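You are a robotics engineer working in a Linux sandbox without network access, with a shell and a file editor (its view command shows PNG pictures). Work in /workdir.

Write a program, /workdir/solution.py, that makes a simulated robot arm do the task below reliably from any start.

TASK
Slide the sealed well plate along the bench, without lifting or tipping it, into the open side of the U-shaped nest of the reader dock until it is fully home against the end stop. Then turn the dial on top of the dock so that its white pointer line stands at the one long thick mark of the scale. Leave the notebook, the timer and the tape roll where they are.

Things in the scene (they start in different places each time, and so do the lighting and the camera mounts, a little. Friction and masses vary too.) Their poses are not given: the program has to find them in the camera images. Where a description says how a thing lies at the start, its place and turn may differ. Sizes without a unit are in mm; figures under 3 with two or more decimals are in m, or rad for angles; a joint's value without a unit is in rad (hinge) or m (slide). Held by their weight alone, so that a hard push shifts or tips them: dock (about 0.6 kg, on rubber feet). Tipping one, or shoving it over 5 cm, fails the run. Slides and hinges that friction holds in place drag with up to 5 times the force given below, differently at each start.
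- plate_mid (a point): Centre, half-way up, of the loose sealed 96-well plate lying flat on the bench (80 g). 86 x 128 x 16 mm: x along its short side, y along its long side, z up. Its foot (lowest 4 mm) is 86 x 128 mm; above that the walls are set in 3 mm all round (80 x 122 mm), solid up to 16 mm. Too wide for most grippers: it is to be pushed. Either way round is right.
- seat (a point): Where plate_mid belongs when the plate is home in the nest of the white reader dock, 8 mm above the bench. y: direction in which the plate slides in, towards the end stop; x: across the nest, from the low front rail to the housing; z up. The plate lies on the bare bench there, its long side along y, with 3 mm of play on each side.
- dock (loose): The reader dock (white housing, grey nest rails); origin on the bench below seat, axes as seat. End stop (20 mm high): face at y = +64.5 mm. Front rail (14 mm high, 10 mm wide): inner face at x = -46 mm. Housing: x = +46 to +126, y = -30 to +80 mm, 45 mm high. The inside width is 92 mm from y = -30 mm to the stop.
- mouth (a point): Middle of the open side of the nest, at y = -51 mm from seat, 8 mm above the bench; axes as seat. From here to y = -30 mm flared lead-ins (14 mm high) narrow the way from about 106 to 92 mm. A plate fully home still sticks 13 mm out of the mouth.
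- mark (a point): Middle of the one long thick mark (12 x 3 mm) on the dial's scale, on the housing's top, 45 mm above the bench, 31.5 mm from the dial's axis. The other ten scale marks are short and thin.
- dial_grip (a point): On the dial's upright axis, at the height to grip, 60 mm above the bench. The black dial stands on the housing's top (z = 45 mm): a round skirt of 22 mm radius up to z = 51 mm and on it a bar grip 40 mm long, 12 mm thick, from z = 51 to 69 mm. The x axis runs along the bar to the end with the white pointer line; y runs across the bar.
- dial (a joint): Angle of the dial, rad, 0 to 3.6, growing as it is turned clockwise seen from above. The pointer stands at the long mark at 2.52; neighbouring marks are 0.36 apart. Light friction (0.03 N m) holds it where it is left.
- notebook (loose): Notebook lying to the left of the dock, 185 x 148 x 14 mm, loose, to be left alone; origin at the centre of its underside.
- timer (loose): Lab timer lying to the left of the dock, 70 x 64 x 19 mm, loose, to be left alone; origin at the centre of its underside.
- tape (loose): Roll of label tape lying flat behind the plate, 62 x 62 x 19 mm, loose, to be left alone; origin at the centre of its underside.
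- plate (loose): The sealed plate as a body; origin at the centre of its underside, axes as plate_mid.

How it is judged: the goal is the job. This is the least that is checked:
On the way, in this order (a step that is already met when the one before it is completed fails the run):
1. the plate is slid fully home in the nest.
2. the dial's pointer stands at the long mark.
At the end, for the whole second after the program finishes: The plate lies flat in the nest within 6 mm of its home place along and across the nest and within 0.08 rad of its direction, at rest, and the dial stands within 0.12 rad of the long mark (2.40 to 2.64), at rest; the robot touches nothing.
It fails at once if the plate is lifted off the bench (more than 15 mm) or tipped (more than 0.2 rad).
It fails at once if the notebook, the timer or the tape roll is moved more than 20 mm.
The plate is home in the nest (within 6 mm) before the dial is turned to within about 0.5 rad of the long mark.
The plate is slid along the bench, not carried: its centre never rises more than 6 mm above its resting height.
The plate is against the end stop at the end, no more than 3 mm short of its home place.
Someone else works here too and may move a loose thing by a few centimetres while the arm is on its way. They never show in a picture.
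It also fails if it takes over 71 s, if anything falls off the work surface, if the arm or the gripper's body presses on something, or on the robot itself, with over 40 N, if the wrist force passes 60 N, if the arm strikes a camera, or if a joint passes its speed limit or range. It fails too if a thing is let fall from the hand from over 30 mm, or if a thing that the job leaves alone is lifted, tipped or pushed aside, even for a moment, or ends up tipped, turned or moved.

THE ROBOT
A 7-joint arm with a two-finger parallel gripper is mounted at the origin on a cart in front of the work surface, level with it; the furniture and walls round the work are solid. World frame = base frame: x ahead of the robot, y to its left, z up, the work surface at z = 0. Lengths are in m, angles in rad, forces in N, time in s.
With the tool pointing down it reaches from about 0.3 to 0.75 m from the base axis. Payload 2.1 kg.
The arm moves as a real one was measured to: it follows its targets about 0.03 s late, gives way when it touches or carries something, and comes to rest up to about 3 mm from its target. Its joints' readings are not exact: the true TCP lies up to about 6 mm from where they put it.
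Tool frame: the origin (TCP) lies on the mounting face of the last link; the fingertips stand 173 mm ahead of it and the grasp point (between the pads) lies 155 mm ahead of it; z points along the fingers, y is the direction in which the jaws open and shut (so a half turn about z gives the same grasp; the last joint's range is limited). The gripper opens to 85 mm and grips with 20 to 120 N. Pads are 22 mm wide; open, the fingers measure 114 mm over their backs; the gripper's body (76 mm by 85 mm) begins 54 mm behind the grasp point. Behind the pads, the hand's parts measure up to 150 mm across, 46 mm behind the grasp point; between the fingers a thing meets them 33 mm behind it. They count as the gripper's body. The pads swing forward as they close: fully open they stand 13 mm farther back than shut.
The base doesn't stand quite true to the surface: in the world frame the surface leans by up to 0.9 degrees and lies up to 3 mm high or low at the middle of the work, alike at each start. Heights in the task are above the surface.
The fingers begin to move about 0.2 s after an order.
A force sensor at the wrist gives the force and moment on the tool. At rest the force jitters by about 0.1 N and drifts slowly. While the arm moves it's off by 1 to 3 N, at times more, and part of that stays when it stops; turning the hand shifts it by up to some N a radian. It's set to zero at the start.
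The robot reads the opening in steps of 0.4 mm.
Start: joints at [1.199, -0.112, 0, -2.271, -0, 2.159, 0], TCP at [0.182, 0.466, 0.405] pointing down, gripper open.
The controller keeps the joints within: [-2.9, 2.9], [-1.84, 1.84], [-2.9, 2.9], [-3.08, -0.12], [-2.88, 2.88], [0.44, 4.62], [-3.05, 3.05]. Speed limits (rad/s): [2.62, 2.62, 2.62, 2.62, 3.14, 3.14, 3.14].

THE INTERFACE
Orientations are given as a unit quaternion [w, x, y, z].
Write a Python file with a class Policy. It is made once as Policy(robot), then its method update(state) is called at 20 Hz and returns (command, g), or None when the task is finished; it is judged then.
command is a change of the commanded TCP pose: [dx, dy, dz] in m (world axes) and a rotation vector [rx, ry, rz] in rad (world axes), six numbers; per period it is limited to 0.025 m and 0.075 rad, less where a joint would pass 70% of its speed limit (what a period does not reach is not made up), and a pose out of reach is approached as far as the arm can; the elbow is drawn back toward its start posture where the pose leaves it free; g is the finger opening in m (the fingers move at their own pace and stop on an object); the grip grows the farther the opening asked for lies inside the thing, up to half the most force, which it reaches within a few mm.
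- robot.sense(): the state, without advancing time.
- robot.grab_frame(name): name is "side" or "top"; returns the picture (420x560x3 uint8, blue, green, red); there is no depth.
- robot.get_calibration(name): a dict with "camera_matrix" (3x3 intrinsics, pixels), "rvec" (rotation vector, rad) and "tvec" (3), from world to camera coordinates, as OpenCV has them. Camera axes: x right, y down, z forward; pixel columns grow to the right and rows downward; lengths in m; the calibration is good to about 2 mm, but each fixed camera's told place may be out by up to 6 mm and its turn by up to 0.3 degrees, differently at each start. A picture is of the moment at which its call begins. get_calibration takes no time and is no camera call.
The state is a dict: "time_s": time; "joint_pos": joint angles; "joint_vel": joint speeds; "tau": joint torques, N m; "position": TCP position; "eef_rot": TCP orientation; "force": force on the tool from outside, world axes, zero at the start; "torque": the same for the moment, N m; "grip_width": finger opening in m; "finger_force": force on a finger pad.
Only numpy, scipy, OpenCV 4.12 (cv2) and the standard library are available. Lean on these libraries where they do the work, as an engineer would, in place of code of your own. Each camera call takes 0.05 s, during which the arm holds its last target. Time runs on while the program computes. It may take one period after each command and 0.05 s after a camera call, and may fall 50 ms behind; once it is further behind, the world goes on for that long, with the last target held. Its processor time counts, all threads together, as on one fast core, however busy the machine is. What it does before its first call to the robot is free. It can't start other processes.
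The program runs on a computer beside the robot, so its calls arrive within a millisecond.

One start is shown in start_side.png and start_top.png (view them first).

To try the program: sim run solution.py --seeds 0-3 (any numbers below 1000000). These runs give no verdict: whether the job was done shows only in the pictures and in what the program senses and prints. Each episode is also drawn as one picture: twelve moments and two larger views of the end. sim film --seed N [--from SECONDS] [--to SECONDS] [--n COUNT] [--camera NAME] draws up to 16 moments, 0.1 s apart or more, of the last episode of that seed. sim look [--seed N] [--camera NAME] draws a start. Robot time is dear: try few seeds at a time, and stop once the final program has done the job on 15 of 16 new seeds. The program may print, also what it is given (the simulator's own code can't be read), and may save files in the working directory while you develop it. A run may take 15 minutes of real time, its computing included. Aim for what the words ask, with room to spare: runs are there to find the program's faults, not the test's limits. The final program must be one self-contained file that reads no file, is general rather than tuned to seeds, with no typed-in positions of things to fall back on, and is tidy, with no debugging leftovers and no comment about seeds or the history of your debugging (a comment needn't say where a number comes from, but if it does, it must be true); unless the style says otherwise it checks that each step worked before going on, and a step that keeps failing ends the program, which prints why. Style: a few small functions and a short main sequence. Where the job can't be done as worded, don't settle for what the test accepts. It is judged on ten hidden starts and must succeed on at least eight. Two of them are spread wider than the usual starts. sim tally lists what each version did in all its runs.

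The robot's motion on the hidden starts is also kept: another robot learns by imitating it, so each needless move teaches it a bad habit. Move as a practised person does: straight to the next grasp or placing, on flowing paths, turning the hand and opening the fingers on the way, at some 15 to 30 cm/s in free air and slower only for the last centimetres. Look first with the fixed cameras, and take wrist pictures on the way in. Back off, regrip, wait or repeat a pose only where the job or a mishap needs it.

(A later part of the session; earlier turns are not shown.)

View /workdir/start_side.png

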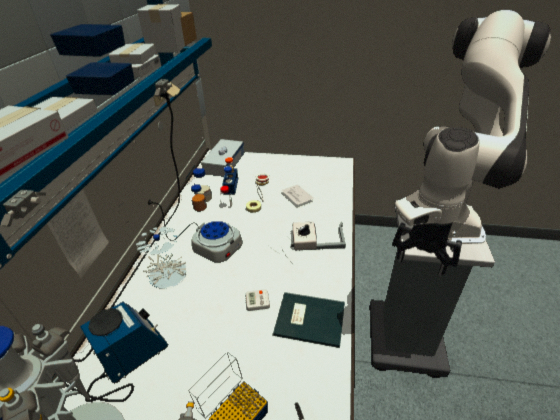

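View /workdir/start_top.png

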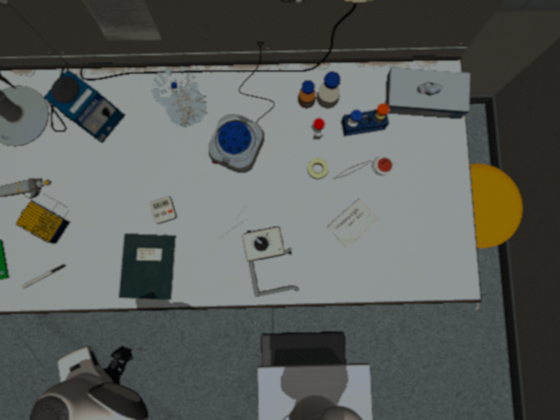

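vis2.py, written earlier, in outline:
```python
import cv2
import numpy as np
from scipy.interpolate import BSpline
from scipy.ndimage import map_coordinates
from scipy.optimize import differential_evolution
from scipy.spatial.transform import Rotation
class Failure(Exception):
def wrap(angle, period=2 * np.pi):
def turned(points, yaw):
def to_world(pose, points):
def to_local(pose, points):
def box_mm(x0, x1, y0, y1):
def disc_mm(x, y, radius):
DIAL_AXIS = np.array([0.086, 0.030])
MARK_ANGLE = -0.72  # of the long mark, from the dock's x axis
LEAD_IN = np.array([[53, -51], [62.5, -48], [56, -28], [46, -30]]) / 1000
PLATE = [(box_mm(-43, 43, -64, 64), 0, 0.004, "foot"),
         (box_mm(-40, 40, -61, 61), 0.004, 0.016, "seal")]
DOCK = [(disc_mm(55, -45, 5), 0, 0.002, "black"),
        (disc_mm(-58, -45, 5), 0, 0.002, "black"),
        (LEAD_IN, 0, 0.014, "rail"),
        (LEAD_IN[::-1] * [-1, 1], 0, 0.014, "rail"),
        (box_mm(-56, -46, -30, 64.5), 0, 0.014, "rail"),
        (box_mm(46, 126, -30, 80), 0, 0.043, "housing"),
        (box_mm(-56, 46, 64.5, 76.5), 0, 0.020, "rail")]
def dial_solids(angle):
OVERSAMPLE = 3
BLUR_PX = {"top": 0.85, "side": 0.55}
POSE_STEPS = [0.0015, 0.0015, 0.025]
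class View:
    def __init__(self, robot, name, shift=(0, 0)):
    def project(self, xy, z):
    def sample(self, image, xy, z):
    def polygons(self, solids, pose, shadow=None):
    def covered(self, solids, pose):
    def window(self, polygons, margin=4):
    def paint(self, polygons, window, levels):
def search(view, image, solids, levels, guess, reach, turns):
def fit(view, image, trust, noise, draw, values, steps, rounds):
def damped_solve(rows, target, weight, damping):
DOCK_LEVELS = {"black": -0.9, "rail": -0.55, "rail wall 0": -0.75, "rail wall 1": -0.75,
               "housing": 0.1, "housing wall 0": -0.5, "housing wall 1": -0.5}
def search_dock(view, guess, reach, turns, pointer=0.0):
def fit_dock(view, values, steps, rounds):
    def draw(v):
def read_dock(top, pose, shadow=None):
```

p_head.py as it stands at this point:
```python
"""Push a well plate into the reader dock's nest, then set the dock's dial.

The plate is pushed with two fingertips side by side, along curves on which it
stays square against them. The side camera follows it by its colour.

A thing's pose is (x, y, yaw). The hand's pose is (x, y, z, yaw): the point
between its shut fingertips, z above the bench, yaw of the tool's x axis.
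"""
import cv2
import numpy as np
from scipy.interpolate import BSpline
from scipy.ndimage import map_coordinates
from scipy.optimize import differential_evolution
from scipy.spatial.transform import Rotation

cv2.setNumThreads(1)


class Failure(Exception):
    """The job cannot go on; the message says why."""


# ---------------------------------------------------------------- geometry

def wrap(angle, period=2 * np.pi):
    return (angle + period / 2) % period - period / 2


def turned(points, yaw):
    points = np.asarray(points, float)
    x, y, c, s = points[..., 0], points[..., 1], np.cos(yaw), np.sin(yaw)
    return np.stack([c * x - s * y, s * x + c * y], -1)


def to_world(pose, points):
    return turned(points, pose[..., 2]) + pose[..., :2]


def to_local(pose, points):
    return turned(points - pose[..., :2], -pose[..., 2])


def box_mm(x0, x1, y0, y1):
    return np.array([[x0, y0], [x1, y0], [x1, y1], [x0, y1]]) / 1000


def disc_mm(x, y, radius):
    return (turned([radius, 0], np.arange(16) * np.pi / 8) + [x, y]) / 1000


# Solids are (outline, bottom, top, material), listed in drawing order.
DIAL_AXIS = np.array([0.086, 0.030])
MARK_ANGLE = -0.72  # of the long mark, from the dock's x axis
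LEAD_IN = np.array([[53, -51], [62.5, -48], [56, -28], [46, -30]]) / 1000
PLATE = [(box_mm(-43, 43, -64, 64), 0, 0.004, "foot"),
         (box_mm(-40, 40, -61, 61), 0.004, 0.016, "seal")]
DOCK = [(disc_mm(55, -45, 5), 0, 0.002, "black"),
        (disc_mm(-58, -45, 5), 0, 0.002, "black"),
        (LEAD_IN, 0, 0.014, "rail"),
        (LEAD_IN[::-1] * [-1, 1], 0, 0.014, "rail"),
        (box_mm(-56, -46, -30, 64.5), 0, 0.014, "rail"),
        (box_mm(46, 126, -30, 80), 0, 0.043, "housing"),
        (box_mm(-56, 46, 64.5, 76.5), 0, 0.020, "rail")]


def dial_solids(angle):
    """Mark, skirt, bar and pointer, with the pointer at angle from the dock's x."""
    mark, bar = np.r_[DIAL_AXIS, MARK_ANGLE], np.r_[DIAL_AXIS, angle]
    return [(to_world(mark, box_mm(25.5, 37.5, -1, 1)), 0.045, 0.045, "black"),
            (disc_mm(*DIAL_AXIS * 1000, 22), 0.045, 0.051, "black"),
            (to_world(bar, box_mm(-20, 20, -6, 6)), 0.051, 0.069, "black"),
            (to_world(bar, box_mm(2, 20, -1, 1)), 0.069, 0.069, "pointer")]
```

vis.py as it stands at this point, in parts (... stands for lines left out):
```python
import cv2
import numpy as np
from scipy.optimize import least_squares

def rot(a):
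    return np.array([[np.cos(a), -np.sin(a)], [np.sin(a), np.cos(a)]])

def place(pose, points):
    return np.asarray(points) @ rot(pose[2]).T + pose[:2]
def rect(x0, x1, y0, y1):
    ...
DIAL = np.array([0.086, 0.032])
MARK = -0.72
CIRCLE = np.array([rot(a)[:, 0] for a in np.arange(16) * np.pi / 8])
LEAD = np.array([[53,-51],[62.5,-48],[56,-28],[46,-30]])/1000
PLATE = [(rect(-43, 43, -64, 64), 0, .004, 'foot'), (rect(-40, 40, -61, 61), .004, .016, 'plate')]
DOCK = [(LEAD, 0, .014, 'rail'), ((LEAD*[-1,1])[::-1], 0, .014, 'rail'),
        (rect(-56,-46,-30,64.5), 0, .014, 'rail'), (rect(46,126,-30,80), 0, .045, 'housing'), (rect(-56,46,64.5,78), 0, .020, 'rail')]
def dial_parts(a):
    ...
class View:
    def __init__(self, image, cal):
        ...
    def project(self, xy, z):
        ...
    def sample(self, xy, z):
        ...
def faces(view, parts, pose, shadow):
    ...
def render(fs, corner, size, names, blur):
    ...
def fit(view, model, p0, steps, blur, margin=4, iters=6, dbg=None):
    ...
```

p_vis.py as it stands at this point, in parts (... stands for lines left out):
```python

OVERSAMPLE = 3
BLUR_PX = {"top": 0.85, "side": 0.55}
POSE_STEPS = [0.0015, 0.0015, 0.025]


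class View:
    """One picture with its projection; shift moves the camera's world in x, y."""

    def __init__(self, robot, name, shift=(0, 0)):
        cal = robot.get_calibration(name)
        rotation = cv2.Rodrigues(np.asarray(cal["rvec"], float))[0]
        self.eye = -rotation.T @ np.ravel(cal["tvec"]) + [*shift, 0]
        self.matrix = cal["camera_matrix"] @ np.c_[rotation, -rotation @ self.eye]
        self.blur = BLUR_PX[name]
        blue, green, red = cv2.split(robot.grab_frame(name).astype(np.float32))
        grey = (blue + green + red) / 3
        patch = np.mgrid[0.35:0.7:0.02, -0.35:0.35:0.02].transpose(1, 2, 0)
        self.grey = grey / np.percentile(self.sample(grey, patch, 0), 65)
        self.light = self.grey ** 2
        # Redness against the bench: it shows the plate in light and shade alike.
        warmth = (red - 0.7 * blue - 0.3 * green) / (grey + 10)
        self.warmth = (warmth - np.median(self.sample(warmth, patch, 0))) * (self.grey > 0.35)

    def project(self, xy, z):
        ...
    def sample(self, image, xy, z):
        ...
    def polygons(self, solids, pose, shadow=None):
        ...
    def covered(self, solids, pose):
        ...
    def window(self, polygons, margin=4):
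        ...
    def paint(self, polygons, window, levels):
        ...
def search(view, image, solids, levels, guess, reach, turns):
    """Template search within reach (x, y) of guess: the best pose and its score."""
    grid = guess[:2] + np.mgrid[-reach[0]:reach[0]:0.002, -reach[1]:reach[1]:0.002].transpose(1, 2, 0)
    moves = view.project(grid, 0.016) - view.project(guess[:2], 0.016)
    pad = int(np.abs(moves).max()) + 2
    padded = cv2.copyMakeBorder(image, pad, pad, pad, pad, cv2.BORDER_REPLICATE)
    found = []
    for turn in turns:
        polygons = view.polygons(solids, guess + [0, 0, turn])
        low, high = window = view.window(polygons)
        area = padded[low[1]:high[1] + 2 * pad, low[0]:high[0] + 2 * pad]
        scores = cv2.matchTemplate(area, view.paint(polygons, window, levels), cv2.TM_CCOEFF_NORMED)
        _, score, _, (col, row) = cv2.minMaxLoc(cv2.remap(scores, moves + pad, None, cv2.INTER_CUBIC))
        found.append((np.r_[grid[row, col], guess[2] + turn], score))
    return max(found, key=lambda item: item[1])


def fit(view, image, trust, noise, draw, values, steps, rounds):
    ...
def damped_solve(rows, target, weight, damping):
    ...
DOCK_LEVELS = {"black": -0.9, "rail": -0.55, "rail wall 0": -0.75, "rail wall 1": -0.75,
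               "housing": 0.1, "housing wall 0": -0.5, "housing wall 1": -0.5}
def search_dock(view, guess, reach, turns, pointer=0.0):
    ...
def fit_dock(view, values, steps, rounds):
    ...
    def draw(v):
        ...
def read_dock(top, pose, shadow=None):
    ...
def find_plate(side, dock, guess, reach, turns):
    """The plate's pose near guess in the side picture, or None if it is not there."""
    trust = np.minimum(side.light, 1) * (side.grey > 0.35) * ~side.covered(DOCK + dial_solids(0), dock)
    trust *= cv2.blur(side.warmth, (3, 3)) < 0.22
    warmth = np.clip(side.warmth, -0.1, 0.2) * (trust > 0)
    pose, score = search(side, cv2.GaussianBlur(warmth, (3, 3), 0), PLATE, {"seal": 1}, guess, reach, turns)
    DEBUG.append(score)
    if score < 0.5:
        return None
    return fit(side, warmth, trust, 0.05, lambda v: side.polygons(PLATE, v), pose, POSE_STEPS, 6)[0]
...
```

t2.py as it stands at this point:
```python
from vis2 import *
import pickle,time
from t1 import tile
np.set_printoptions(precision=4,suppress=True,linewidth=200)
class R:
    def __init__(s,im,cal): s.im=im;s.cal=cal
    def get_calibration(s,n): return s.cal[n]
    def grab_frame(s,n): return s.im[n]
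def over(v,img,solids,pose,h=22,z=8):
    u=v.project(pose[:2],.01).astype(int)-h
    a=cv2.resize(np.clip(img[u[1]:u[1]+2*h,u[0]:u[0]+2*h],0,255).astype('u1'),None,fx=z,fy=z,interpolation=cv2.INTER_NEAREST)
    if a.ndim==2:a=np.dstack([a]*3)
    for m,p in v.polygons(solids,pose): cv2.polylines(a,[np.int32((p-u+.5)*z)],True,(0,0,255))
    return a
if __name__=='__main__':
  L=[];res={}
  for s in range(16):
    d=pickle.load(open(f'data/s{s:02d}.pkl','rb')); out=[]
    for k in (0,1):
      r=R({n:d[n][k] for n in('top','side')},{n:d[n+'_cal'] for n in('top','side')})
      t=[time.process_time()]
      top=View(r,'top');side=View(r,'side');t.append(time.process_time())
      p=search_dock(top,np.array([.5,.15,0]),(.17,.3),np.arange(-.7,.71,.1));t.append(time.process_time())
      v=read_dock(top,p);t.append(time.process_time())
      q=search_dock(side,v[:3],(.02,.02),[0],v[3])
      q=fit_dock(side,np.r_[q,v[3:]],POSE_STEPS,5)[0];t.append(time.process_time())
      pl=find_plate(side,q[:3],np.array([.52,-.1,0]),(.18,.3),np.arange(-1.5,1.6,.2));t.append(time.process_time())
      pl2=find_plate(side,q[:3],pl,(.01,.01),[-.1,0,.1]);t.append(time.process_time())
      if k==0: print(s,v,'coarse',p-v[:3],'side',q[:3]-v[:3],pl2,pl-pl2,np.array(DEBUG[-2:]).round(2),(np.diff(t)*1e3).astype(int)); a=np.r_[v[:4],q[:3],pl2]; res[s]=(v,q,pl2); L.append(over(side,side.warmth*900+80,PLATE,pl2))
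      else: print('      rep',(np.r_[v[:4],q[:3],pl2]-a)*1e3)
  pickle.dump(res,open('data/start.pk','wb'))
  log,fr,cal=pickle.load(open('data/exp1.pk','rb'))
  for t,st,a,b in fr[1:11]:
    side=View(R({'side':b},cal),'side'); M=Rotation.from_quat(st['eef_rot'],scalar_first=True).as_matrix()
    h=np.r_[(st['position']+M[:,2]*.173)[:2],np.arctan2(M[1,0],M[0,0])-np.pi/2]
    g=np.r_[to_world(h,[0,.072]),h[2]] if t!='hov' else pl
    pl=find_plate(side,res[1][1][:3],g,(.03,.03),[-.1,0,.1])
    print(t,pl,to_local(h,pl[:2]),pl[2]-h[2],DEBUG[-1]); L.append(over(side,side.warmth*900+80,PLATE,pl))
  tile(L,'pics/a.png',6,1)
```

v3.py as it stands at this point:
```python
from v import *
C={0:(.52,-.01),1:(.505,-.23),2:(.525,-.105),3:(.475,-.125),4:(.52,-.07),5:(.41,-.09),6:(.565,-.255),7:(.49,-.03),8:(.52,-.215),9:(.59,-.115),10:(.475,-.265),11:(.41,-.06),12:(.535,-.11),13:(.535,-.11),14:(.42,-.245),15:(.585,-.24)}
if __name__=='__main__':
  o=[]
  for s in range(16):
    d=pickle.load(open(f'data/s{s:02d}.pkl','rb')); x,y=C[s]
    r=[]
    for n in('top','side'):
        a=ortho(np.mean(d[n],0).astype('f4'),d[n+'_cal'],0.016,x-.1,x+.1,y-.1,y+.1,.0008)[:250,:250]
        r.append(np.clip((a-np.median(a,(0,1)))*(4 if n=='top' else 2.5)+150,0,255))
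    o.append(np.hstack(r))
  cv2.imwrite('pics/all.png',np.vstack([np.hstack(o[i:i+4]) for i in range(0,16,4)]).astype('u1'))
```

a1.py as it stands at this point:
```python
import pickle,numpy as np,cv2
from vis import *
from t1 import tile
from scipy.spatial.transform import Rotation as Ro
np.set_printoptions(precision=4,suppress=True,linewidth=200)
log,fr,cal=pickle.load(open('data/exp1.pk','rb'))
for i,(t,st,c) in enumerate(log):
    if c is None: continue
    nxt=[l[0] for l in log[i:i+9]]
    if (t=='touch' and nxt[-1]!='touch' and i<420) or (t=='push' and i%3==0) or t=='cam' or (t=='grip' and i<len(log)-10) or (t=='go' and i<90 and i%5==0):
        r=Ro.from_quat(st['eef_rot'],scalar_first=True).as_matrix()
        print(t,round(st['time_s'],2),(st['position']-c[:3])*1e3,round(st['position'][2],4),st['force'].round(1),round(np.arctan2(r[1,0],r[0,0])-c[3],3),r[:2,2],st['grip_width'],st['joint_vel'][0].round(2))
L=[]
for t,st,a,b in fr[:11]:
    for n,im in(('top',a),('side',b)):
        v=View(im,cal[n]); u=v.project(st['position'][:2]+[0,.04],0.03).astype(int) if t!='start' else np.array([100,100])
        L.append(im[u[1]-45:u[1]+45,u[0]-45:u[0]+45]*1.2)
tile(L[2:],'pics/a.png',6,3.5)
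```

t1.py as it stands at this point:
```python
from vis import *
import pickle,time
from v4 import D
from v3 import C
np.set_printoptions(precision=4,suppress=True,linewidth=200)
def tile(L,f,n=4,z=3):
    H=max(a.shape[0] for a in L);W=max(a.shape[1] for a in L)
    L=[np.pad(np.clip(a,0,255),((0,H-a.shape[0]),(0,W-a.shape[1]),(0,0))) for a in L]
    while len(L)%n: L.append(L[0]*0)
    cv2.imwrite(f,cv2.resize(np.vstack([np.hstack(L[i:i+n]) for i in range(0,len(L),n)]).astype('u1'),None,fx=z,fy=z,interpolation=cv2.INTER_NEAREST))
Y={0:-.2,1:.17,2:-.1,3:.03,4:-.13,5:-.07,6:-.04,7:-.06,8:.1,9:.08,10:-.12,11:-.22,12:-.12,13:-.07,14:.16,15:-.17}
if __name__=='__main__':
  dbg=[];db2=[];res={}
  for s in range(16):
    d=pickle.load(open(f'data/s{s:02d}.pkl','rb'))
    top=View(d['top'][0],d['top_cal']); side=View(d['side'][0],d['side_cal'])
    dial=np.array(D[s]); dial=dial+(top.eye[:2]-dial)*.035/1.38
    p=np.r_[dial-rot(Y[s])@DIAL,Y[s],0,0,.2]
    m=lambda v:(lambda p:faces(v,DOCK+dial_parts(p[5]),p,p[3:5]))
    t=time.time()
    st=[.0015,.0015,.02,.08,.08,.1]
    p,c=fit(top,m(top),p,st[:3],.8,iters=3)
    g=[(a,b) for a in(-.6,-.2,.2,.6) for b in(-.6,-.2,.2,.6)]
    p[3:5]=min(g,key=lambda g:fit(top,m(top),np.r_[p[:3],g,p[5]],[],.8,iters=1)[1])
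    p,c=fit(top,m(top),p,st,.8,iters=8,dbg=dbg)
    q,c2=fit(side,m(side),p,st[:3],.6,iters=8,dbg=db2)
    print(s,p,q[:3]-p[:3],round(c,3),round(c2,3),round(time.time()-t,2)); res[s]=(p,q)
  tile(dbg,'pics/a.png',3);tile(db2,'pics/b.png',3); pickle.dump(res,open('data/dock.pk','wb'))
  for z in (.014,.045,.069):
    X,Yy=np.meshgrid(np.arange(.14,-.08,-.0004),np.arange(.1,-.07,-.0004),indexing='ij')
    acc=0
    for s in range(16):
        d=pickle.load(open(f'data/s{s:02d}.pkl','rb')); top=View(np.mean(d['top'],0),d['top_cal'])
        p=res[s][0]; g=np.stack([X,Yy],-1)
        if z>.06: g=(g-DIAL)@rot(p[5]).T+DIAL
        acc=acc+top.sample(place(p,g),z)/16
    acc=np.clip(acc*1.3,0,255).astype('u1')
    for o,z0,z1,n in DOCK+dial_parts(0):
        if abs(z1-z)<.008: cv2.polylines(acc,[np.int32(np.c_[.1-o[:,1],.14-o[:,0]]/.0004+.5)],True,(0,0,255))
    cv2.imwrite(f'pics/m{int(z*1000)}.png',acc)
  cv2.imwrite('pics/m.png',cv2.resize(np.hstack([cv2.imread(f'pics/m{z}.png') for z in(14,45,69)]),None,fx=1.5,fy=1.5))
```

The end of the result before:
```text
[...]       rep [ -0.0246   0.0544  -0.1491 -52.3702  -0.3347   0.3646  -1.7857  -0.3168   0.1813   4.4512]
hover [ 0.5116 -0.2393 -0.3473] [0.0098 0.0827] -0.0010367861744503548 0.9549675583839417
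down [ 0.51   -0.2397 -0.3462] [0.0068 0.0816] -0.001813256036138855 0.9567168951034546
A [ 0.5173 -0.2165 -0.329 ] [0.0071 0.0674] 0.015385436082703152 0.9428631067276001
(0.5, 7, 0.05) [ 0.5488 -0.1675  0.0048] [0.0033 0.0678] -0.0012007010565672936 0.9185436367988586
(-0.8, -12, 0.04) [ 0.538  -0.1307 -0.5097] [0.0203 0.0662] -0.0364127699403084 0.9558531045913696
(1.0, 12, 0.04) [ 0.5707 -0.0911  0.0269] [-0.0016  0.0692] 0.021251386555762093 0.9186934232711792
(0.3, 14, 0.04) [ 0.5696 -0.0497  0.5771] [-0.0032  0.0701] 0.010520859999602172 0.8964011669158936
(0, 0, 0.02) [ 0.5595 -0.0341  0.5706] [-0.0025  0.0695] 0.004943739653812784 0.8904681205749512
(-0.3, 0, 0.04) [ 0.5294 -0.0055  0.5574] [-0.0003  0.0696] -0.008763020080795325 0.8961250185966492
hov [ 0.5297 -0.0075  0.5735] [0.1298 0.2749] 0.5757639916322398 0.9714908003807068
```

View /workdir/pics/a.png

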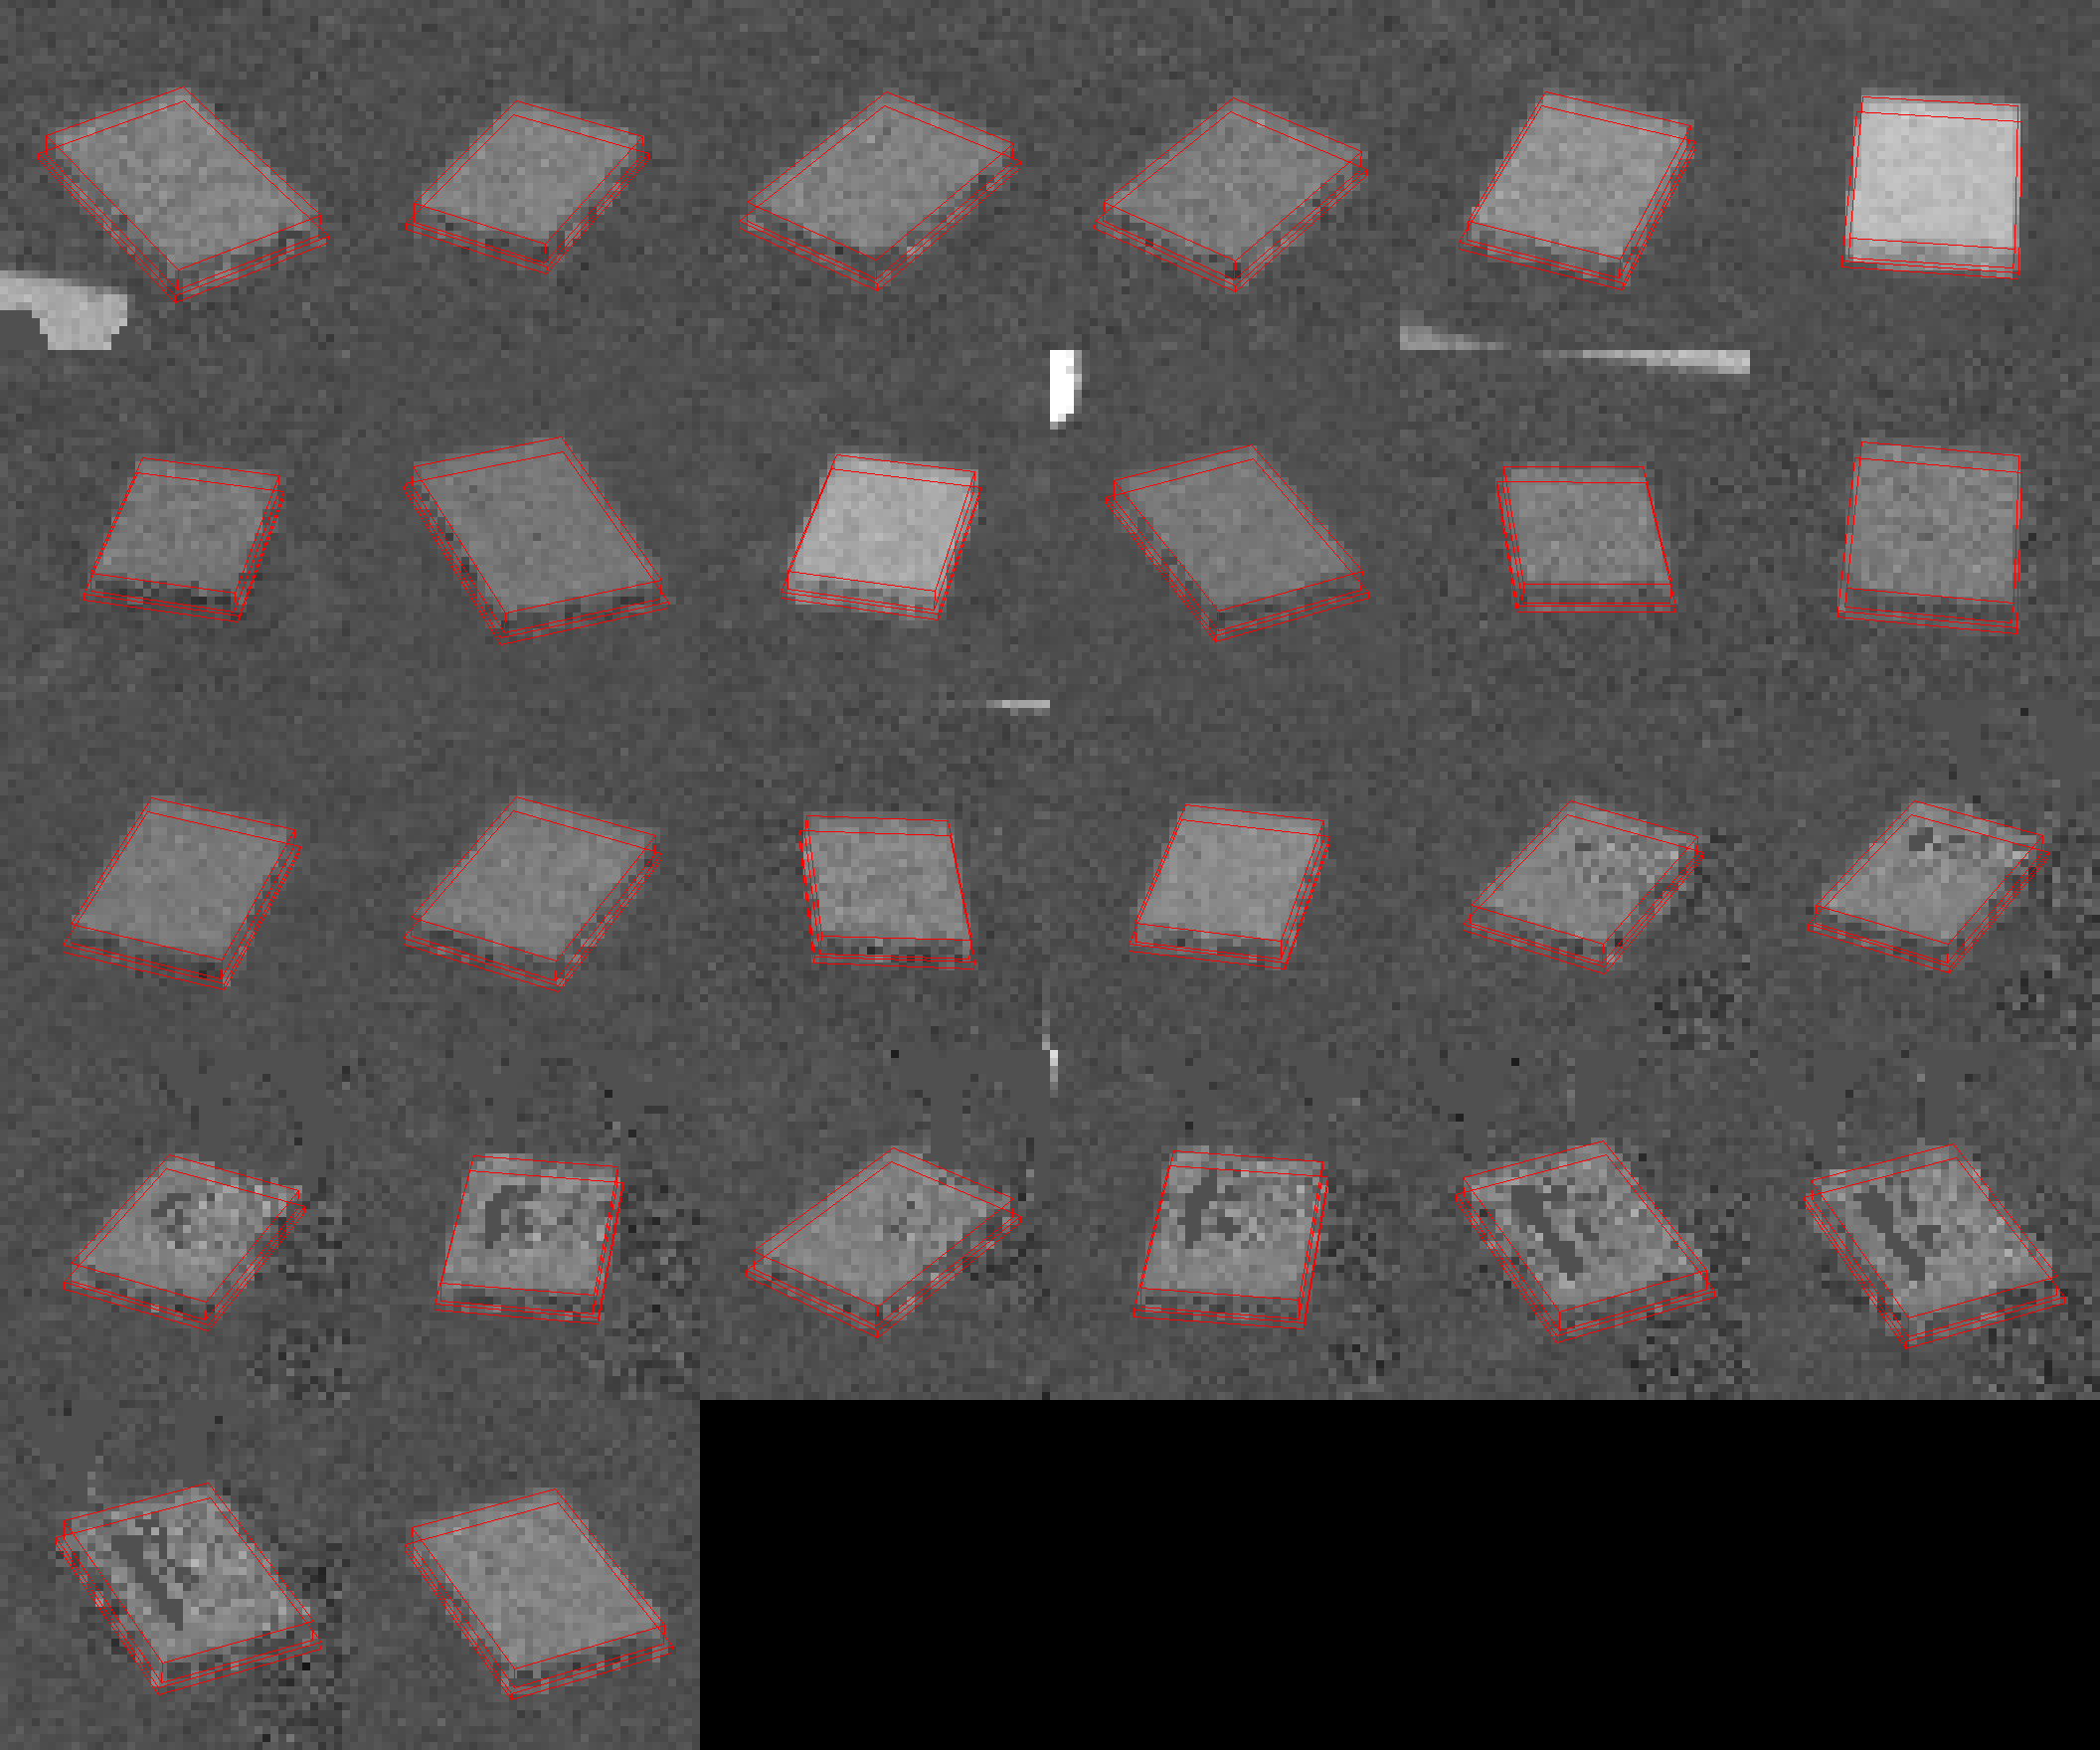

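```bash
cd /workdir; python3 - <<'E'
s=open('p_head.py').read()
s=s.replace("import differential_evolution","import least_squares").replace("import cv2\n","from typing import NamedTuple\n\nimport cv2\n")
s+='''
def finger_solids(opening, z):
    """The lower part of both fingers, in the hand's frame."""
    tip, gap = z + shortening(opening), opening * 500
    return [(box_mm(-11, 11, side * gap, side * (gap + 11)), tip, tip + 0.03, "black") for side in (-1, 1)]


def shortening(opening):
    """How far the open fingertips stand behind the shut ones."""
    return 0.013 * (opening / 0.085) ** 3


def spline(points, count, degree):
    """count points on the clamped B-spline with these control points (first axis)."""
    spans = len(points) - degree
    knots = np.clip(np.arange(-degree, spans + degree + 1) / spans, 0, 1)
    return BSpline(knots, np.array(points), degree)(np.linspace(0, 1, count))

'''
open('p_head.py','w').write(s)
s=open('p_vis.py').read()
s=s.replace('''        self.grey = grey / np.percentile(self.sample(grey, patch, 0), 65)
''','''        bench = np.percentile(self.sample(grey, patch, 0), 65)
        self.grey = grey / bench
''')
s=s.replace('''        warmth = (red - 0.7 * blue - 0.3 * green) / (grey + 10)
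        self.warmth = (warmth - np.median(self.sample(warmth, patch, 0))) * (self.grey > 0.35)
''','''        redness = red - 0.7 * blue - 0.3 * green
        tint = np.median(self.sample(redness, patch, 0) / (self.sample(grey, patch, 0) + 1))
        self.warmth = (redness - tint * grey) / np.maximum(grey, 0.4 * bench)
''')
s=s.replace("np.minimum(side.light, 1) * (side.grey > 0.35) *","np.minimum(side.light, 1) *")
s=s.replace('''    grid = guess[:2] + np.mgrid[-reach[0]:reach[0]:0.002, -reach[1]:reach[1]:0.002].transpose(1, 2, 0)
''','''    grid = guess[:2] + reach * np.mgrid[-1:1:121j, -1:1:121j].transpose(1, 2, 0)
''')
s=s.replace('''    DEBUG.append(score)
''','').replace("DEBUG=[]\n","")
s=s.replace('''    """One picture with its projection; shift moves the camera's world in x, y."""

    def __init__(self, robot, name, shift=(0, 0)):''','''    """One picture with its projection."""

    def __init__(self, robot, name):''').replace(" + [*shift, 0]","")
s+='''

def find_black(view, solids, guess, reach):
    """Where black solids stand near guess, or None if they are not to be seen."""
    low, high = view.window(view.polygons(solids, guess), margin=15)
    black = np.percentile(view.grey[low[1]:high[1], low[0]:high[0]], 2)
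    blackness = np.clip(1 - (view.grey - black) / (0.4 * (1 - black)), 0, 1)
    pose, score = search(view, blackness, solids, {"black": 1}, guess, reach, [0])
    return pose[:2] if score > 0.55 else None


def pointer_angles(top, dock):
    """Rough angle of the pointer from the dock's x axis."""
    angles = np.arange(-2.2, 2.2, 0.05)
    rays = DIAL_AXIS + turned(np.linspace([0.006, 0], [0.014, 0], 5), angles[:, None])
    return angles[top.sample(top.light, to_world(dock, rays), 0.069).mean(1).argmax()]
'''
open('p_vis.py','w').write(s)
E
cat > p_plan.py <<'E'

# ---------------------------------------------------------- planning a push

FINGER_HALF = 0.011    # half a finger's width
RUN_UP = 0.022         # gap behind the plate where the fingers come down
ENTRY_Y = -0.130       # in the dock's frame: from here on the plate runs straight
SLANT = 0.27           # sideways travel per forward travel that the pads' friction carries
SPIN_RESISTANCE = 0.0035  # squared radius at which the bench's friction acts on the plate
MAP_CORNER, MAP_CELL, MAP_SHAPE = np.array([0.25, -0.55]), 0.004, (150, 260)
BENCH_EDGE_X, REACH = 0.325, 0.76


class Face(NamedTuple):
    """A wall of the plate to push on."""
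    turn: float     # of the pushing direction from the plate's y axis
    depth: float    # from the plate's centre to the fingers' middle
    opening: float  # of the fingers


REAR = Face(0, 0.061 + FINGER_HALF, 0.048)
OTHER_FACES = [Face(np.pi / 2, 0.040 + FINGER_HALF, 0.070),
               Face(-np.pi / 2, 0.040 + FINGER_HALF, 0.070),
               REAR._replace(turn=np.pi)]


def clearance_map(side, dock):
    """Distance to the dock, to coloured things and to the work area's rim."""
    grid = MAP_CORNER + MAP_CELL * np.indices(MAP_SHAPE).transpose(1, 2, 0)
    coloured = (cv2.blur(side.warmth, (3, 3)) > 0.25) & ~side.covered(DOCK, dock)
    taken = side.sample(np.uint8(coloured), grid, 0.015)
    taken[(grid[..., 0] < BENCH_EDGE_X) | (np.linalg.norm(grid, axis=2) > REACH)] = 1
    for outline, *_ in DOCK:
        cells = (to_world(dock, outline) - MAP_CORNER) / MAP_CELL
        cv2.fillConvexPoly(taken, np.int32(cells[:, ::-1] + 0.5), 1)
    outside, inside = (cv2.distanceTransform(a, cv2.DIST_L2, 5) for a in (1 - taken, taken))
    return (outside - inside) * MAP_CELL


def push_costs(paths, face, clearance, share):
    """Effort and faults (slipping, pivoting, collisions) of plate paths, as lengths.

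    paths is (points, paths, 3); share is how much of the stable range may be used.
    """
    frames = paths + [0, 0, face.turn]
    steps = np.diff(frames, axis=0)
    sideways, ahead = np.moveaxis(turned(steps, -(frames[1:, :, 2] + frames[:-1, :, 2]) / 2), -1, 0)
    # The push must act within the friction cone, and between the two fingers.
    slant = sideways / SLANT
    lever = (SPIN_RESISTANCE * steps[..., 2] - (face.depth - FINGER_HALF) * sideways) / (face.opening / 2)
    span = face.opening / 2 + 0.012
    behind = -face.depth - RUN_UP * (np.arange(len(paths)) == 0)[:, None]
    fingers = [to_world(frames, np.stack(np.broadcast_arrays(x, behind), -1)) for x in (-span, 0, span)]
    rim = to_world(paths, spline([*PLATE[0][0], PLATE[0][0][0]], 13, 1)[:-1, None, None])
    cells = (np.concatenate([fingers, rim]) - MAP_CORNER) / MAP_CELL
    room = map_coordinates(clearance, np.moveaxis(cells, -1, 0), order=1, mode="nearest")
    room = np.minimum(room[:3].min(0) - 0.014, room[3:].min(0))
    effort = [ahead, slant, lever, 0.3 * np.maximum(0.03 - room, 0)]
    faults = [np.abs(slant) - share * ahead, np.abs(lever) - share * ahead, 0.008 - room[1:]]
    return np.concatenate(effort), np.maximum(np.concatenate(faults), 0)


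def best_route(plate, dock, clearance, first):
    """The easiest smooth way to the nest's entry, with an optional first push on another face.

    Returns its cost, its fault, and the face and path of its first push.
    """
    entry = np.r_[to_world(dock, [0, ENTRY_Y]), dock[2]]
    axis = np.r_[turned([0, 1], dock[2]), 0]

    def legs(values, count):
        start, end = (np.broadcast_to(pose, (len(values), 3)) for pose in (plate, entry))
        points = [start, *np.moveaxis(values[:, 1:].reshape(len(values), -1, 3), 1, 0)]
        last = spline([*points[-3:], end - np.abs(values[:, :1]) * axis, end], count, 4)
        return [(REAR, last)] if first is None else [(first, spline(points[:3], count, 2)), (REAR, last)]

    def residuals(values):
        # A push that comes later is planned with more to spare, but its faults count less.
        efforts, faults = zip(*(push_costs(paths, face, clearance, 0.7 if later else 1)
                                for later, (face, paths) in enumerate(legs(values, 14))))
        return np.concatenate([*efforts, *(w * f for w, f in zip((40, 12), faults))]), faults[0]

    def jacobian(values):
        rows = residuals(values + 1e-5 * np.eye(len(values) + 1, len(values), -1))[0]
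        return (rows[:, 1:] - rows[:, :1]) / 1e-5

    points = [plate]
    if first is not None:
        points = list(plate + np.outer([0, 0.03, 0.06], [*turned([0, 1], plate[2] + first.turn), 0]))
    points += list(np.linspace(points[-1], entry, 5)[1:3])
    start = np.r_[0.04, np.ravel(points[1:])]
    result = least_squares(lambda v: residuals(v[None])[0][:, 0], start, jacobian,
                           x_scale=np.r_[0.02, np.tile([0.02, 0.02, 0.2], len(points) - 1)], ftol=3e-3, max_nfev=30)
    face, paths = legs(result.x[None], 60)[0]
    return result.cost, residuals(result.x[None])[1].sum(), face, paths[:, 0]


def plan_push(plate, dock, side):
    """The next push as (face, plate path). A push on the rear wall ends at the seat."""
    x, y = to_local(dock, plate[:2])
    if y > ENTRY_Y - 0.02 and abs(x) < 0.008 and abs(plate[2] - dock[2]) < 0.1:
        return REAR, np.linspace([*to_world(dock, [0, min(y, -0.015)]), dock[2]], dock, 30)
    clearance = clearance_map(side, dock)
    _, fault, face, path = best_route(plate, dock, clearance, None)
    if fault < 0.004:
        return face, np.vstack([path, np.linspace(path[-1], dock, 30)[1:]])
    routes = [best_route(plate, dock, clearance, face) for face in OTHER_FACES]
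    _, fault, face, path = min(routes, key=lambda route: route[0])
    if fault > 0.03:
        raise Failure("there is no room to push the plate towards the nest")
    return face, path

E
cat p_head.py p_vis.py p_plan.py > vis2.py
cat > t3.py <<'E'
from t2 import *
import vis2,sys
res=pickle.load(open('data/start.pk','rb'))
def draw(plate,dock,side):
    im=np.full((330,520,3),255,'u1'); f=lambda p:np.int32(np.c_[.35-p[:,1],.8-p[:,0]]/.0015)
    for o,*_ in DOCK: cv2.polylines(im,[f(to_world(dock,o))],True,(0,0,0))
    seq=[];t=time.process_time()
    for i in range(5):
        try: face,path=plan_push(plate,dock,side)
        except Failure: seq.append('FAIL');break
        if i==0:t=time.process_time()-t
        seq.append(round(face.turn/1.57))
        for p in path[[*range(0,min(60,len(path)),12),-1]]:
            cv2.polylines(im,[f(to_world(p,PLATE[0][0]))],True,(255,0,0) if face==REAR else (0,0,255))
            for q in f(to_world(p+[0,0,face.turn],[[-face.opening/2-.005,-face.depth],[face.opening/2+.005,-face.depth]])): cv2.circle(im,tuple(map(int,q)),4,(0,150,0),-1)
        plate=path[-1]
        if face==REAR:break
    return im,seq,t
L=[];V={}
for s in range(16):
    d=pickle.load(open(f'data/s{s:02d}.pkl','rb'))
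    V[s]=side=View(R({'side':d['side'][0]},{'side':d['side_cal']}),'side')
    v,q,pl=res[s]; im,seq,t=draw(pl,q[:3],side); L.append(im); print(s,to_local(q[:3],pl[:2]),round(pl[2]-q[2],2),seq,round(t,2))
tile(L,'pics/a.png',4,1)
rng=np.random.default_rng(0); import collections; c=collections.Counter(); L=[]
for i in range(150):
    s=rng.integers(16); dock=res[s][1][:3]
    pl=np.array([rng.uniform(.40,.62),rng.uniform(-.3,.02),rng.uniform(-.9,.9)])
    if to_local(dock,to_world(pl,PLATE[0][0]))[:,1].max()>-.07: continue
    im,seq,t=draw(pl,dock,V[s]); c[str(seq)]+=1
    if len(seq)>2 or 'FAIL' in seq or seq[0]==2: L.append(im)
print(c); tile(L[:16],'pics/b.png',4,1)
E
OMP_NUM_THREADS=1 python3 t3.py
```

View /workdir/pics/a.png

View /workdir/pics/b.png

```text
0 [ 0.0631 -0.1524] 0.88 [1, 0] 0.31
1 [-0.1221 -0.4631] -0.53 [0] 0.03
2 [ 0.012 -0.297] -0.35 [0] 0.06
3 [-0.0788 -0.197 ] -0.47 [-1, 0] 0.29
4 [ 0.0773 -0.205 ] 0.0 [1, 0] 0.33
5 [ 0.0153 -0.3019] 0.1 [0] 0.01
6 [ 0.1492 -0.3518] -0.01 [0] 0.04
7 [-0.0184 -0.2048] 0.65 [-1, 0] 0.25
8 [-0.0235 -0.4203] -0.2 [0] 0.02
9 [ 0.1177 -0.2071] 0.54 [1, 0] 0.27
10 [ 0.0223 -0.4134] 0.36 [0] 0.03
11 [ 0.0721 -0.2741] 0.24 [1, 1, 1, 1, 1] 0.35
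12 [ 0.1453 -0.3453] -0.06 [0] 0.06
13 [ 0.1295 -0.3257] -0.22 [1, 0] 0.37
14 [-0.0784 -0.2527] 0.02 [-1, 0] 0.28
15 [ 0.2009 -0.449 ] 0.1 [0] 0.03
Counter({'[0]': 69, '[1, 0]': 34, '[-1, 0]': 16, '[2, 0]': 4, '[1, 1, 1, 1, 2]': 2, "['FAIL']": 1, '[1, 1, 1, 1, 1]': 1, '[-1, -1, 1, 1, 1]': 1, '[1, -1, -1, -1, 1]': 1, '[1, 2, 1, 2, 1]': 1, '[1, 1, -1, 1, 2]': 1, '[-1, 1, 1, 1, 1]': 1, '[1, -1, 1, 1, 1]': 1, '[1, 1, 1, 2, 1]': 1})
```

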